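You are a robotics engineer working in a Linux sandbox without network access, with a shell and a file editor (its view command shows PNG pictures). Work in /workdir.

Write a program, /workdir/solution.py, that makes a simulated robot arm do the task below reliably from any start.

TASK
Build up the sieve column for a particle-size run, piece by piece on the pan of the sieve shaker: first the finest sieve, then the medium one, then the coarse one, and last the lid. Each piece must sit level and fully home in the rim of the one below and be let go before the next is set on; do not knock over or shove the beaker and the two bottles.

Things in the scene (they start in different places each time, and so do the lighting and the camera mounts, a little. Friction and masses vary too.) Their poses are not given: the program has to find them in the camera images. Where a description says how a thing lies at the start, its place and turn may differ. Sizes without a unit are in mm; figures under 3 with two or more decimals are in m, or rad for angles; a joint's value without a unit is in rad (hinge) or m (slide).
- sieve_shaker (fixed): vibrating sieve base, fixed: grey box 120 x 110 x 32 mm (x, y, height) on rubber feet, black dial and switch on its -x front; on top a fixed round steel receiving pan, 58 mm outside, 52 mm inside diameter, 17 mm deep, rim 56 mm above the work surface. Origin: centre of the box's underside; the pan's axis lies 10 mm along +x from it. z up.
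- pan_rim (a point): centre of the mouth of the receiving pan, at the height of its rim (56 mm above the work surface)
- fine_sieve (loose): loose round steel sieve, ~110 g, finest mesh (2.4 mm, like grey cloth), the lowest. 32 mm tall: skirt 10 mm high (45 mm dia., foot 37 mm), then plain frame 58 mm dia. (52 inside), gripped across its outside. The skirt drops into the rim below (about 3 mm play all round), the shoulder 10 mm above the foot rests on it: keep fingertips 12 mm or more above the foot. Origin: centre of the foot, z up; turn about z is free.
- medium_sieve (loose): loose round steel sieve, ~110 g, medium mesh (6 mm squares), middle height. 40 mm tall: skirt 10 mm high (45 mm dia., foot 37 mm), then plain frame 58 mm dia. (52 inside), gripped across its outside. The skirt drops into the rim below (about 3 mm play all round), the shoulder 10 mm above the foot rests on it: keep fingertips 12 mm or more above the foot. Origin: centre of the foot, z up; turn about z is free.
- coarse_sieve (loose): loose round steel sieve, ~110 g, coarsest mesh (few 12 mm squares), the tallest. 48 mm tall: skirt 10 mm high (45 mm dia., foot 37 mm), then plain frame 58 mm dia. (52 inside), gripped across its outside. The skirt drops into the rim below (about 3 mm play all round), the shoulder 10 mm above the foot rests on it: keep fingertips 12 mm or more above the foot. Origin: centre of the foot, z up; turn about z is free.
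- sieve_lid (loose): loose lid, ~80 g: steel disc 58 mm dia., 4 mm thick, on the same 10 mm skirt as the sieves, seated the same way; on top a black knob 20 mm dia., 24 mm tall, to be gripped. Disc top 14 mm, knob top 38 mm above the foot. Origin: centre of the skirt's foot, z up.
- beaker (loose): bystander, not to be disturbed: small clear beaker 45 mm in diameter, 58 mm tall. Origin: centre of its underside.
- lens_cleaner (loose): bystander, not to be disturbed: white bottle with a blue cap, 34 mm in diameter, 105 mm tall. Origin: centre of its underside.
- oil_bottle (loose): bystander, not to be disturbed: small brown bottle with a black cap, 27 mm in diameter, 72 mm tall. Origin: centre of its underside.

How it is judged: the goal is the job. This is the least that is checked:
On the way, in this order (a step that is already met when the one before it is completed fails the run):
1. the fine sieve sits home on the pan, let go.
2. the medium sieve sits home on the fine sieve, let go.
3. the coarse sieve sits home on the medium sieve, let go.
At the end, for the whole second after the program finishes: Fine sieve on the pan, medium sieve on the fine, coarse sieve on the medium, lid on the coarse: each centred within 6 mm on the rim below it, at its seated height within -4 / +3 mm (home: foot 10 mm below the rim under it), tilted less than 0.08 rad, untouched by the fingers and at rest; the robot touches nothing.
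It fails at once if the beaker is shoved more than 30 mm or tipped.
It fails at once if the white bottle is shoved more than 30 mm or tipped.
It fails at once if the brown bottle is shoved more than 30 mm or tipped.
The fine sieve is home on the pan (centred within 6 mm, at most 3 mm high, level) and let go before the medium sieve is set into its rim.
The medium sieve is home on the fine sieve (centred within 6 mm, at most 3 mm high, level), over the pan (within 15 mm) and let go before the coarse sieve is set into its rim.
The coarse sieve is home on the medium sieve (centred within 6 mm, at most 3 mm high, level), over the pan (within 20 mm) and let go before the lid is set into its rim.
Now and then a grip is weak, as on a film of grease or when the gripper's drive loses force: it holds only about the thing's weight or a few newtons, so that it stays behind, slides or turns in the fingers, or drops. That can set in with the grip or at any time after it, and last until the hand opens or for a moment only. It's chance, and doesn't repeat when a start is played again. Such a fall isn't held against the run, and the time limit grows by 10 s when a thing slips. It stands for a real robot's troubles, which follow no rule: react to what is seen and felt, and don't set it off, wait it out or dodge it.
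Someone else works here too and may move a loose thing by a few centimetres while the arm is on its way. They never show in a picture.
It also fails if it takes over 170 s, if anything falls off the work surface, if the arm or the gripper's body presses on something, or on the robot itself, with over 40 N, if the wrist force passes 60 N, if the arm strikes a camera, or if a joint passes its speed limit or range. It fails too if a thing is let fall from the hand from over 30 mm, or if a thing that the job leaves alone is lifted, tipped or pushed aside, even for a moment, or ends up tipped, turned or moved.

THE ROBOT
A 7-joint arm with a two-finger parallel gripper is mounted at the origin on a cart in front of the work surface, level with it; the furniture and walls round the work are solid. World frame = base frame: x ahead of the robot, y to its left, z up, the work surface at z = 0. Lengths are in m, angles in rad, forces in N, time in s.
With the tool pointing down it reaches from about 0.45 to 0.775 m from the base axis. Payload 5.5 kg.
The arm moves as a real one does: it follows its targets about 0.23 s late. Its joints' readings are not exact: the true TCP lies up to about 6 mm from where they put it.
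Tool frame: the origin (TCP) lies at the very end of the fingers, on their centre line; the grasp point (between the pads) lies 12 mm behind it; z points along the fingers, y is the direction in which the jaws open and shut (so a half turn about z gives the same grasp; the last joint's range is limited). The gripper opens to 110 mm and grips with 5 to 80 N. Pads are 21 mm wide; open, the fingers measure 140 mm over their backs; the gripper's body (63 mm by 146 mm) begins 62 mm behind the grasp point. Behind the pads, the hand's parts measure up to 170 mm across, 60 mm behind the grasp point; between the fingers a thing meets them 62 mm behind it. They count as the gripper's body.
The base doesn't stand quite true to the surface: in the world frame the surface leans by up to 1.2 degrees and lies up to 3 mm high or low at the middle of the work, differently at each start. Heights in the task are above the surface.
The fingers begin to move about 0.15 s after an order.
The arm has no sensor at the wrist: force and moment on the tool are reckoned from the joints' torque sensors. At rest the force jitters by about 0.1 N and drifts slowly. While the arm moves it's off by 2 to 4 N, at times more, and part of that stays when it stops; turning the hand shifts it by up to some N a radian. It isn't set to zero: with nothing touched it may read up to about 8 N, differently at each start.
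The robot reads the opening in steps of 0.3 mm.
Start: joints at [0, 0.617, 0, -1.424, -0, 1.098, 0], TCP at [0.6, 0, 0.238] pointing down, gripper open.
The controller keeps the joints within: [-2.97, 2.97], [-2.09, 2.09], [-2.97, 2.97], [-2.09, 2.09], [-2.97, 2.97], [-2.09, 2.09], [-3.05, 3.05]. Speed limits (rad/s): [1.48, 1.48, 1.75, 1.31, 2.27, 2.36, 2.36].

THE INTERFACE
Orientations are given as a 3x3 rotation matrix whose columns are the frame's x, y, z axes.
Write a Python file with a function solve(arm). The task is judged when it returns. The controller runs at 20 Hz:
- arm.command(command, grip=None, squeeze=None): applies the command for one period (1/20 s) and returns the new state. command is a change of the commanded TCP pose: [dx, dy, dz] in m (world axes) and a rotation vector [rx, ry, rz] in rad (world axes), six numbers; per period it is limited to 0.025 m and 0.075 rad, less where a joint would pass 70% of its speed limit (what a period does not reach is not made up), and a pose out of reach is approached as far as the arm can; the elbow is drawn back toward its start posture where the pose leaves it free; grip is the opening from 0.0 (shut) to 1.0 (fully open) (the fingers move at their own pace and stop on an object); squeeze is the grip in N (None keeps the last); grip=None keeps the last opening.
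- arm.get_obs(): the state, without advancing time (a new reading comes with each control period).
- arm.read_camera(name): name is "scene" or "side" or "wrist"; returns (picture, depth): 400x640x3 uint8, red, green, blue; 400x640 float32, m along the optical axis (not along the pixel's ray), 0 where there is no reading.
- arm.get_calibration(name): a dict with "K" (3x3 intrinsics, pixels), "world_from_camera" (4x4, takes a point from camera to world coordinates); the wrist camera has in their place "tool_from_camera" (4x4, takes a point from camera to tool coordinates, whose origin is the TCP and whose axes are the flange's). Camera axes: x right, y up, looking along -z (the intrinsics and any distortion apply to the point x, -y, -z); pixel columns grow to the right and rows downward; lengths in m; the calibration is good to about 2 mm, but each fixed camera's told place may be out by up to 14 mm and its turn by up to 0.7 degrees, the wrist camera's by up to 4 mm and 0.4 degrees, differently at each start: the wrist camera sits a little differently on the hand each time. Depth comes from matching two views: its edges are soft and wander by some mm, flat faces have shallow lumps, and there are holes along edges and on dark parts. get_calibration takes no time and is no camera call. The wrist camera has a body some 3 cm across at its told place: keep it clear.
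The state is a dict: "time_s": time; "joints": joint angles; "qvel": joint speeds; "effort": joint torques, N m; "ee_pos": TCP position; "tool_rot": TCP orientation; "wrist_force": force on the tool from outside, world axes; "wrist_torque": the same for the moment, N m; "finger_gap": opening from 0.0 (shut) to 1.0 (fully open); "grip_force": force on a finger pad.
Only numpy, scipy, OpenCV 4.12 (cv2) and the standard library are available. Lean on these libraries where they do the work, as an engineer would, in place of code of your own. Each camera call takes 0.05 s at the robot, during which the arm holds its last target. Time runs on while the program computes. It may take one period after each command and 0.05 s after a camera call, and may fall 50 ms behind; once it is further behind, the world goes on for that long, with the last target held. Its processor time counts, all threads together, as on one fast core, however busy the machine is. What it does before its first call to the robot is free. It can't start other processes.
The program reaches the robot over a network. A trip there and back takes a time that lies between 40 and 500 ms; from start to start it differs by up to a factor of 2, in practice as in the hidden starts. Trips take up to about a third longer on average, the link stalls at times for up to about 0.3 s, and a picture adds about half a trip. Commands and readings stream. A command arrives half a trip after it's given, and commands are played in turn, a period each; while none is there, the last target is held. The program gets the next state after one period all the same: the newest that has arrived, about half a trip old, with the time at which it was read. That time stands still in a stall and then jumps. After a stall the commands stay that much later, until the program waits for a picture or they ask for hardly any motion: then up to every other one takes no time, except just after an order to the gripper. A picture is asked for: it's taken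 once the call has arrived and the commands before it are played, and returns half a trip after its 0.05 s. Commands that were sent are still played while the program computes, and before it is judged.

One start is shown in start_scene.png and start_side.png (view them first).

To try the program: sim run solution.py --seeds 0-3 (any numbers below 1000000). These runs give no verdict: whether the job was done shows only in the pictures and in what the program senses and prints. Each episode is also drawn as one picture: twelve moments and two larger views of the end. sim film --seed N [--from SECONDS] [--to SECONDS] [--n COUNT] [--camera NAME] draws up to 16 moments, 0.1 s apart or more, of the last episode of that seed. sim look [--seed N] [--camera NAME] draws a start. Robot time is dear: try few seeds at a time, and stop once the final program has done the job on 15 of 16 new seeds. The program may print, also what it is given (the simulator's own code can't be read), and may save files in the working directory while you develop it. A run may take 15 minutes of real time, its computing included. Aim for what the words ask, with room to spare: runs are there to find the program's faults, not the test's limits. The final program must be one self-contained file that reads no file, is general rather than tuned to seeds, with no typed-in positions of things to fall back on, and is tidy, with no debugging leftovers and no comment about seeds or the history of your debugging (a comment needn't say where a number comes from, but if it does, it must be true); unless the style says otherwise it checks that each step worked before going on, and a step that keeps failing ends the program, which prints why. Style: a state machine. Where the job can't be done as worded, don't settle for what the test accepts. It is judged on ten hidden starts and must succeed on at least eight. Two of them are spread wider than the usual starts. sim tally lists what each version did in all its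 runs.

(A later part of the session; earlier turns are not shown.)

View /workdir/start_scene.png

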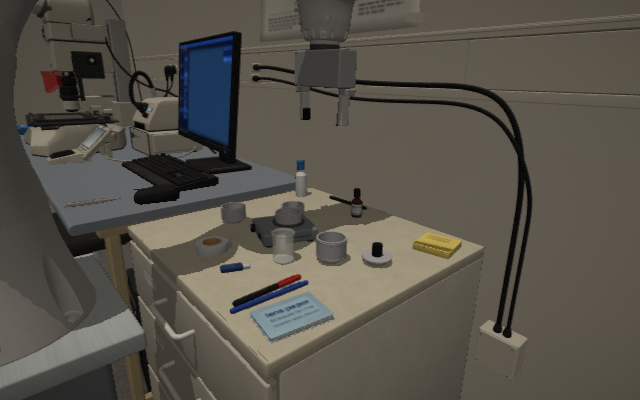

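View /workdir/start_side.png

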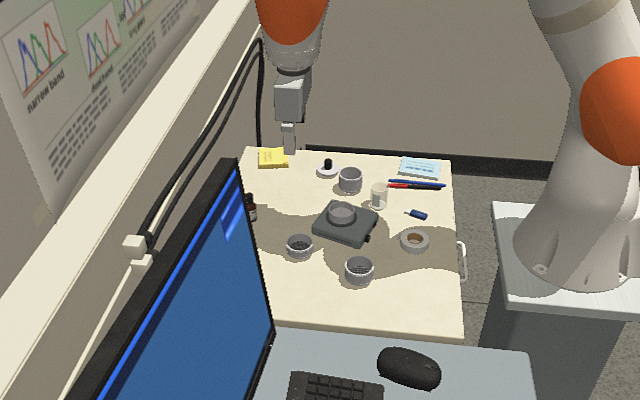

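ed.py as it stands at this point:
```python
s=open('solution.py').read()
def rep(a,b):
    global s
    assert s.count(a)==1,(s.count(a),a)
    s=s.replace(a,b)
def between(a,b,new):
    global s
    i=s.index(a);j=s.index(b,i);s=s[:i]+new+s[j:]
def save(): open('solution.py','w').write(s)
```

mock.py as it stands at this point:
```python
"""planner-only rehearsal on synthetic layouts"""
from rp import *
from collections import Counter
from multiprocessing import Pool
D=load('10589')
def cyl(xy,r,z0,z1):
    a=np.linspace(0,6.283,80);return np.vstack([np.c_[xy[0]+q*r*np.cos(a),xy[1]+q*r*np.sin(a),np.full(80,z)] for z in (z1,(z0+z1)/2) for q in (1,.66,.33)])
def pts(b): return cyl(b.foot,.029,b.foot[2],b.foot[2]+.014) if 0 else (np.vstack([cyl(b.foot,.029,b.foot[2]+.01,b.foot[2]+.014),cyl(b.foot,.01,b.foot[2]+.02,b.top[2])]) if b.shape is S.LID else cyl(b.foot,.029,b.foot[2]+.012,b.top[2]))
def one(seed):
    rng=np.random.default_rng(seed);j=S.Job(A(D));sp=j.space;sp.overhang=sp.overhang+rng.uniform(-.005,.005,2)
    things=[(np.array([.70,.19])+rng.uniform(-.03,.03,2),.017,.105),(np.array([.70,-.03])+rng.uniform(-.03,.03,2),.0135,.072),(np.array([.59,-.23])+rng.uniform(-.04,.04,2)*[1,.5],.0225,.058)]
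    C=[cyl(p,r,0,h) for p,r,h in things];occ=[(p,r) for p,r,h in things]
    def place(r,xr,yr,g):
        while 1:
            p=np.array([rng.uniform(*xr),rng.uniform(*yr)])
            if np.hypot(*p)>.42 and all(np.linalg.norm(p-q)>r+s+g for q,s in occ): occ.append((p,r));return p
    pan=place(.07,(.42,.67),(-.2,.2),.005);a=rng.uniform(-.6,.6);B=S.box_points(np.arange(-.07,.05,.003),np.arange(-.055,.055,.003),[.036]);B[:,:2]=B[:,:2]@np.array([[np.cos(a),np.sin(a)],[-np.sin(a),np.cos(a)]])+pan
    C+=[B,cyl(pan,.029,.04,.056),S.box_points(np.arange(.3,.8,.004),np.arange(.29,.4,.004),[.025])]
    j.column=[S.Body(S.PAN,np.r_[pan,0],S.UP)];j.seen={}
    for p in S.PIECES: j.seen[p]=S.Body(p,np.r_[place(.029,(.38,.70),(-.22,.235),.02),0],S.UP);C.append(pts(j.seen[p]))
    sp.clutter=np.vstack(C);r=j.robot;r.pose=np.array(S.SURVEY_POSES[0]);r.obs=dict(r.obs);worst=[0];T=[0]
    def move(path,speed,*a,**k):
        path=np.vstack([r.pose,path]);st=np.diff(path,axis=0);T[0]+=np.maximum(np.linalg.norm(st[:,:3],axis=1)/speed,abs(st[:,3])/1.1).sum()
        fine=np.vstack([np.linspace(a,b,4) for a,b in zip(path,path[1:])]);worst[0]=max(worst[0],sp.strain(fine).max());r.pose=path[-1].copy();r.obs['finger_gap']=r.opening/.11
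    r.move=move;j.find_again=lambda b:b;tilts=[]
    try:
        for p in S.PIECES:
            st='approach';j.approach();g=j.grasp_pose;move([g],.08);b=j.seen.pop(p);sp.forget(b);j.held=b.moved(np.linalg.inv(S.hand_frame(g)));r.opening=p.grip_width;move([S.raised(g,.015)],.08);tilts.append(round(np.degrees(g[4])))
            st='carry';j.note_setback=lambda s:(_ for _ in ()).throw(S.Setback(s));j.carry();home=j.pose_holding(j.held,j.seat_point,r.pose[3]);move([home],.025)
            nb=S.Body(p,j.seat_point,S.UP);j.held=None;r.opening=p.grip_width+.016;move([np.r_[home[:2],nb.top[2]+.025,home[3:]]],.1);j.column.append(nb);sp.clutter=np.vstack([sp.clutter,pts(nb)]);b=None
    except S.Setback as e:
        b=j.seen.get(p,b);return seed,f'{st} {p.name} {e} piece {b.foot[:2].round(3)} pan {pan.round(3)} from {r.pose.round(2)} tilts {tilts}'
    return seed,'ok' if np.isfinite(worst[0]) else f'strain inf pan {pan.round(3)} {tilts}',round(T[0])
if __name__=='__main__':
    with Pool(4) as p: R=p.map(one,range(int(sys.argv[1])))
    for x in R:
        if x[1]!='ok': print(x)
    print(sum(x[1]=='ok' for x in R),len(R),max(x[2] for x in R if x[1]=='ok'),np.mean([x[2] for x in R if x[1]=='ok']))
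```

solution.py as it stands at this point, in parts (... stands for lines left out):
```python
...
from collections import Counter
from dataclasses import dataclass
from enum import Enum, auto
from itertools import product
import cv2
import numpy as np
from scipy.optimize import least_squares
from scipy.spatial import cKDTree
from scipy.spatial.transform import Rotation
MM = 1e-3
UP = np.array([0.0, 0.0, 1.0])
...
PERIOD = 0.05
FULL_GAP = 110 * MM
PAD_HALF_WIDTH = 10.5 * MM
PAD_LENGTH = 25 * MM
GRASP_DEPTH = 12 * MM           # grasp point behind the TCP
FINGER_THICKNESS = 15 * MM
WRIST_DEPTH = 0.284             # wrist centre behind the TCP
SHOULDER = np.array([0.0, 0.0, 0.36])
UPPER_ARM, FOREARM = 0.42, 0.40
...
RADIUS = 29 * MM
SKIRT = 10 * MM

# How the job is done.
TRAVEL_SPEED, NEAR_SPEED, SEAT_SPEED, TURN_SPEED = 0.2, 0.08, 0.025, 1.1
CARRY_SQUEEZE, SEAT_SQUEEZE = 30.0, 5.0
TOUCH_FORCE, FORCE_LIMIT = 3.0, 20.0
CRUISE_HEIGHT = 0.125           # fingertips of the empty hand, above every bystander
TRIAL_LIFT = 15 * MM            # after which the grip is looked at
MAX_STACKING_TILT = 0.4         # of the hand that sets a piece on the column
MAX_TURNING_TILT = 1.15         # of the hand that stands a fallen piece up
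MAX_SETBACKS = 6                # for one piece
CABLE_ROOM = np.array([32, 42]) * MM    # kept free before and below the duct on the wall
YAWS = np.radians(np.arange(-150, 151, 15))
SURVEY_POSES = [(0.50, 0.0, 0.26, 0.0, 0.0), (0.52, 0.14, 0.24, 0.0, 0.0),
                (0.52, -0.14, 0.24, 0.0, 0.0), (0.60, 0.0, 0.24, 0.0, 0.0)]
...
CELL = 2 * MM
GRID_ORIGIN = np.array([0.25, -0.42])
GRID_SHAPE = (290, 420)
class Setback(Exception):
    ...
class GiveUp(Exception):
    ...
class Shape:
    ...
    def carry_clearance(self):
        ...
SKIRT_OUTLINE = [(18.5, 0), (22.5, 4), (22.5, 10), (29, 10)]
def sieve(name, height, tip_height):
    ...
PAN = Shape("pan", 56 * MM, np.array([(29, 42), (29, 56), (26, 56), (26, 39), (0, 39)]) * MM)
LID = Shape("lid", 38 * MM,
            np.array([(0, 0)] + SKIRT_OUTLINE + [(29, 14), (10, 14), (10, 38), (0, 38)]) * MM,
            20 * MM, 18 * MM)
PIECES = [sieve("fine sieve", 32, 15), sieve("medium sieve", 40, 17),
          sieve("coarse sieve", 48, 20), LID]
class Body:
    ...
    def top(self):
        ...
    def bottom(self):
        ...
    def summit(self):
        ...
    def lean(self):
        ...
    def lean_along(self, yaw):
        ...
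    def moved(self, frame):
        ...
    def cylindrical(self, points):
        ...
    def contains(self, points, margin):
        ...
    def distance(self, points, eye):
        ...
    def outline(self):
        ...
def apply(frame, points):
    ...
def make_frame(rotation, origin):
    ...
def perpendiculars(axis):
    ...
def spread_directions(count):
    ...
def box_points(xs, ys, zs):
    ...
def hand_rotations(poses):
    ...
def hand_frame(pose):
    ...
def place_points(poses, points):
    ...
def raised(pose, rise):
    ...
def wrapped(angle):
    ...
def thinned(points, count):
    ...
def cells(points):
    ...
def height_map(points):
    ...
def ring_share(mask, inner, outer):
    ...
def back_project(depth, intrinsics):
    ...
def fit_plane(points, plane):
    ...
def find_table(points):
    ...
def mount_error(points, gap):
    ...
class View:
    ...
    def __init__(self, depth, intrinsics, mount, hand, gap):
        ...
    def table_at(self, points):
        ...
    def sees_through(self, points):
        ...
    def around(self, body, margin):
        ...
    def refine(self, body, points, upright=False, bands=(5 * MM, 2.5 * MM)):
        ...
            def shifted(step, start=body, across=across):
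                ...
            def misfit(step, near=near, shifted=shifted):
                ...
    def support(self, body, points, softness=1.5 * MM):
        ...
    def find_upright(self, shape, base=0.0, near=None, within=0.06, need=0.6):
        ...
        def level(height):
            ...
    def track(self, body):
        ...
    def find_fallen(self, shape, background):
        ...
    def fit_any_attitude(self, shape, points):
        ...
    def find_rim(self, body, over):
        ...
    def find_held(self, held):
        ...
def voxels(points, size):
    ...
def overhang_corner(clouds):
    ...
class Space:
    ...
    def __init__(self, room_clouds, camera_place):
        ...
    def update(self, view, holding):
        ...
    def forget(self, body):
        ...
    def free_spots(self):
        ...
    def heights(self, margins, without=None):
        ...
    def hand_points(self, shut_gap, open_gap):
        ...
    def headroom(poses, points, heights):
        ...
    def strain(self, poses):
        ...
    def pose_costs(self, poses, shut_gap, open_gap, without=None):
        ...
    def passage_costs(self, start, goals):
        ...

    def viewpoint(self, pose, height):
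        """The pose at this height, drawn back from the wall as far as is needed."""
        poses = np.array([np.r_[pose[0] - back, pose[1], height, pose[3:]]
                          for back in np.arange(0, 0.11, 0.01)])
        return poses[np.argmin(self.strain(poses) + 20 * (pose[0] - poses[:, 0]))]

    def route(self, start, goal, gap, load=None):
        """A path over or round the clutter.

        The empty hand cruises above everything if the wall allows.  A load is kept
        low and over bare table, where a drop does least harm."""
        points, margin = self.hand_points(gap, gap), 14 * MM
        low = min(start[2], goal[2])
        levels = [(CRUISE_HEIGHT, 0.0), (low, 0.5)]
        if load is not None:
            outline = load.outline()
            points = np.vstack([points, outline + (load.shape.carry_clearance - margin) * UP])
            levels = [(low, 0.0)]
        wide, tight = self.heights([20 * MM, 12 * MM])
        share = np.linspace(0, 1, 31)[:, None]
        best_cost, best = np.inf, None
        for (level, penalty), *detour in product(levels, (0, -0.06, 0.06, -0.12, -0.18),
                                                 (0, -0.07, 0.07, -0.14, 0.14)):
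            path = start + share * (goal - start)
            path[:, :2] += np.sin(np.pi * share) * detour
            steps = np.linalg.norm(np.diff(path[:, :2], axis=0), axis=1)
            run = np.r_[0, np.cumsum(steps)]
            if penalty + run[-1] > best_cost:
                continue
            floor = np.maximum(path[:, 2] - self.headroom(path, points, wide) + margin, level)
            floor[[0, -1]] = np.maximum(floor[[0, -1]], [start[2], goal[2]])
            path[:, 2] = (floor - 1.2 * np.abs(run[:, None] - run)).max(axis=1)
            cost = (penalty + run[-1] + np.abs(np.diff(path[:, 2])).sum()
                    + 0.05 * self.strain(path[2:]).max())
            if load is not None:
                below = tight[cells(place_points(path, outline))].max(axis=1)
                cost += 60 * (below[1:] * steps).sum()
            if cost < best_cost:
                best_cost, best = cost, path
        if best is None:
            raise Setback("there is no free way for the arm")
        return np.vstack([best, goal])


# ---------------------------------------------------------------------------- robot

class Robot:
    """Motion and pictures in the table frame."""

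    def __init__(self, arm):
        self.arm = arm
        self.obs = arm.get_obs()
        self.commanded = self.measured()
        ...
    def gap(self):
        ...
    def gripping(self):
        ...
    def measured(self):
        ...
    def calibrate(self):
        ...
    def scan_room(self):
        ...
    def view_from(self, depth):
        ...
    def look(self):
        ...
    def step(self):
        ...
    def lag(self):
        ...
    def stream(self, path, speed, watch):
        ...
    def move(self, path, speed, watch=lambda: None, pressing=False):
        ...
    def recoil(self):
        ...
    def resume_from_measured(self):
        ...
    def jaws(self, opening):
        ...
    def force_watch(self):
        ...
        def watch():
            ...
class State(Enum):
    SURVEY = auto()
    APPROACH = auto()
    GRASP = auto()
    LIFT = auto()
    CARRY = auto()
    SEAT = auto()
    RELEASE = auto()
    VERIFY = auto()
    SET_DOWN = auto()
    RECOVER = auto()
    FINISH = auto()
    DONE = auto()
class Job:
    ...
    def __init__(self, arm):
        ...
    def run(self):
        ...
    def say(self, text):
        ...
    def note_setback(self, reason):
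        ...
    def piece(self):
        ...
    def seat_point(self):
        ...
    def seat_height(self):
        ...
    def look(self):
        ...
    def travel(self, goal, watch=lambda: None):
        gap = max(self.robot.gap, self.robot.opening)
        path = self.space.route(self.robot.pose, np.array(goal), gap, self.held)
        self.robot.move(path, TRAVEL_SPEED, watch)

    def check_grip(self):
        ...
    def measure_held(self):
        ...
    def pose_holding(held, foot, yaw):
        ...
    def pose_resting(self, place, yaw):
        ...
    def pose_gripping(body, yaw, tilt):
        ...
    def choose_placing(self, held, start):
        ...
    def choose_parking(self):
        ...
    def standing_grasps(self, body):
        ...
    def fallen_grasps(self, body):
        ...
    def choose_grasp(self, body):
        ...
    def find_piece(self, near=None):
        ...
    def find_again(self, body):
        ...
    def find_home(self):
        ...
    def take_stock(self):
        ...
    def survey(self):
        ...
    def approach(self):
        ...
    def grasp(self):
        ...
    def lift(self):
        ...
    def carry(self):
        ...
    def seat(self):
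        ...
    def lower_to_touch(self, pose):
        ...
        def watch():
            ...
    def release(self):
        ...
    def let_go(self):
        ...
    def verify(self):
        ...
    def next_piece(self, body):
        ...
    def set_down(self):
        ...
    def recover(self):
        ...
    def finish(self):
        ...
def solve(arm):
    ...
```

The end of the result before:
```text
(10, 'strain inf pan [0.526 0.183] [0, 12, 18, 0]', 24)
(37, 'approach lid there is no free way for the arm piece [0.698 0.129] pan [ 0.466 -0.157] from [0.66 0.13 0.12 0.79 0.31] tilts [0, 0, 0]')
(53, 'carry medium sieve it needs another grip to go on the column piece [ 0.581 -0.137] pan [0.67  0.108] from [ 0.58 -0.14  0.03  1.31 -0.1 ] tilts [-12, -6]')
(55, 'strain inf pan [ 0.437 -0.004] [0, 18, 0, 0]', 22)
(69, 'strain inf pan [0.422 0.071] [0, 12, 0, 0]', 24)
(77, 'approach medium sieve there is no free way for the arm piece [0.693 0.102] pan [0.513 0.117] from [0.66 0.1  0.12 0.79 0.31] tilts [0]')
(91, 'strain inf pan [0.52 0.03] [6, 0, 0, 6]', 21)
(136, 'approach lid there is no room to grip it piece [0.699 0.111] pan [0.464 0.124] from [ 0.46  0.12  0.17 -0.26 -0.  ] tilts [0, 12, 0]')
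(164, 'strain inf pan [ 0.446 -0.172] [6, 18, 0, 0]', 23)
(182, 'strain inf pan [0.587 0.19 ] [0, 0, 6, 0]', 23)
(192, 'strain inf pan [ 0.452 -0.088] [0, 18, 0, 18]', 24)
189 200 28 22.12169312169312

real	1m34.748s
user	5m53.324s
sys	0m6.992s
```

```bash
cd /workdir; python3 - <<'E'
from ed import *
rep('''            floor[[0, -1]] = np.maximum(floor[[0, -1]], [start[2], goal[2]])
''','''            if not penalty:
                floor[[0, -1]] = np.maximum(floor[[0, -1]], [start[2], goal[2]])
''')
save()
s=open('mock.py').read()
s=s.replace("worst[0]=max(worst[0],sp.strain(fine).max());","sn=sp.strain(fine);worst[0]=max(worst[0],sn.max());bad=np.where(~np.isfinite(sn))[0];len(bad) and print(seed,len(bad),bad[0],len(sn),fine[bad[0]].round(3),path[0].round(3),path[-1].round(3));")
s=s.replace("range(int(sys.argv[1]))","eval(sys.argv[1])")
open('mock.py','w').write(s)
E
export OMP_NUM_THREADS=1 OPENBLAS_NUM_THREADS=1; python3 mock.py "[10,37,53,55,69,77,91,136,164,182,192,0]"
```

```text
69 8 2 128 [0.679 0.155 0.105 0.524 0.209] [0.679 0.155 0.034 0.524 0.209] [0.422 0.074 0.124 1.571 0.209]
164 2 3 128 [ 0.688 -0.064  0.108  0.785  0.314] [ 0.688 -0.064  0.035  0.785  0.314] [ 0.448 -0.169  0.125  0.785  0.314]
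182 3 3 128 [ 0.661 -0.018  0.115  0.     0.105] [ 0.661 -0.018  0.036  0.     0.105] [0.588 0.19  0.161 0.    0.105]
10 6 3 128 [ 0.693  0.013  0.116 -0.785  0.314] [ 0.693  0.013  0.038 -0.785  0.314] [ 0.529  0.18   0.163 -0.785  0.314]
192 3 3 128 [ 0.697 -0.076  0.108  0.524  0.314] [ 0.697 -0.076  0.035  0.524  0.314] [ 0.454 -0.086  0.125  0.785  0.314]
192 2 3 128 [ 0.696  0.032  0.106 -0.785  0.314] [ 0.696  0.032  0.036 -0.785  0.314] [ 0.453 -0.092  0.191 -1.309  0.314]
55 7 3 128 [ 0.693  0.045  0.108 -0.785  0.314] [ 0.693  0.045  0.035 -0.785  0.314] [ 0.438 -0.007  0.125 -1.309  0.314]
91 8 3 128 [ 0.639  0.051  0.126 -0.262  0.105] [ 0.639  0.051  0.034 -0.262  0.105] [ 0.521  0.029  0.189 -0.262  0.105]
(10, 'strain inf pan [0.526 0.183] [0, 12, 18, 0]', 24)
(37, 'approach lid there is no free way for the arm piece [0.698 0.129] pan [ 0.466 -0.157] from [0.66 0.13 0.12 0.79 0.31] tilts [0, 0, 0]')
(53, 'carry medium sieve it needs another grip to go on the column piece [ 0.581 -0.137] pan [0.67  0.108] from [ 0.58 -0.14  0.03  1.31 -0.1 ] tilts [-12, -6]')
(55, 'strain inf pan [ 0.437 -0.004] [0, 18, 0, 0]', 22)
(69, 'strain inf pan [0.422 0.071] [0, 12, 0, 0]', 24)
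(77, 'approach medium sieve there is no free way for the arm piece [0.693 0.102] pan [0.513 0.117] from [0.66 0.1  0.12 0.79 0.31] tilts [0]')
(91, 'strain inf pan [0.52 0.03] [6, 0, 0, 6]', 21)
(136, 'approach lid there is no room to grip it piece [0.699 0.111] pan [0.464 0.124] from [ 0.46  0.12  0.17 -0.26 -0.  ] tilts [0, 12, 0]')
(164, 'strain inf pan [ 0.446 -0.172] [6, 18, 0, 0]', 24)
(182, 'strain inf pan [0.587 0.19 ] [0, 0, 6, 0]', 23)
(192, 'strain inf pan [ 0.452 -0.088] [0, 18, 0, 18]', 24)
1 12 23 23.0
```

```bash
cd /workdir; python3 - <<'E'
from ed import *
between("    def route(self","# ---------------------------------------------------------------------------- robot",'''    def route(self, start, goal, gap, load=None):
        """A path over or round the clutter, and the speed at which to take it.

        The empty hand cruises above everything if the wall allows.  A load is kept
        low and over bare table, where a drop does least harm."""
        points = self.hand_points(gap, gap)
        wide, narrow = self.heights([20 * MM, 8 * MM])
        low = min(start[2], goal[2])
        ways = [(low, wide, False, TRAVEL_SPEED), (low, narrow, False, NEAR_SPEED)]
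        if load is None:
            ways.insert(0, (CRUISE_HEIGHT, wide, True, TRAVEL_SPEED))
        else:
            points = np.vstack([points, load.outline() + (load.shape.carry_clearance - PASSING_ROOM) * UP])
        # A hand that already stands too near a limit must be allowed to leave.
        first = 0 if np.isfinite(self.strain(start)[0]) else 5
        share = np.linspace(0, 1, 31)[:, None]
        for level, heights, sloping_ends, speed in ways:
            best_cost, best = np.inf, None
            for detour in product((0, -0.06, 0.06, -0.12, -0.18), (0, -0.07, 0.07, -0.14, 0.14)):
                path = start + share * (goal - start)
                path[:, :2] += np.sin(np.pi * share) * detour
                steps = np.linalg.norm(np.diff(path[:, :2], axis=0), axis=1)
                run = np.r_[0, np.cumsum(steps)]
                if run[-1] > best_cost:
                    continue
                floor = np.maximum(path[:, 2] - self.headroom(path, points, heights) + PASSING_ROOM, level)
                if sloping_ends:
                    floor[[0, -1]] = np.maximum(floor[[0, -1]], [start[2], goal[2]])
                path[:, 2] = (floor - 1.2 * np.abs(run[:, None] - run)).max(axis=1)
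                climb = np.abs(np.diff(np.r_[start[2], path[:, 2], goal[2]])).sum()
                cost = run[-1] + climb + 0.05 * self.strain(path[first:]).max()
                if load is not None:
                    below = narrow[cells(place_points(path, load.outline()))].max(axis=1)
                    cost += 60 * (below[1:] * steps).sum()
                if cost < best_cost:
                    best_cost, best = cost, path
            if best is not None:
                return np.vstack([best, goal]), speed
        raise Setback("there is no free way for the arm")


''')
rep('''        path = self.space.route(self.robot.pose, np.array(goal), gap, self.held)
        self.robot.move(path, TRAVEL_SPEED, watch)''','''        path, speed = self.space.route(self.robot.pose, np.array(goal), gap, self.held)
        self.robot.move(path, speed, watch)''')
rep("TRIAL_LIFT =","PASSING_ROOM = 14 * MM          # under the hand on its way\nTRIAL_LIFT =")
save()
E
export OMP_NUM_THREADS=1 OPENBLAS_NUM_THREADS=1; time python3 mock.py "range(300)"
```

```text
(53, 'carry medium sieve it needs another grip to go on the column piece [ 0.581 -0.137] pan [0.67  0.108] from [ 0.58 -0.14  0.03  1.31 -0.1 ] tilts [-12, -6]')
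(136, 'approach lid there is no room to grip it piece [0.699 0.111] pan [0.464 0.124] from [ 0.46  0.12  0.17 -0.26 -0.  ] tilts [0, 12, 0]')
298 300 28 22.338926174496645

real	2m9.734s
user	8m14.628s
sys	0m8.617s
```

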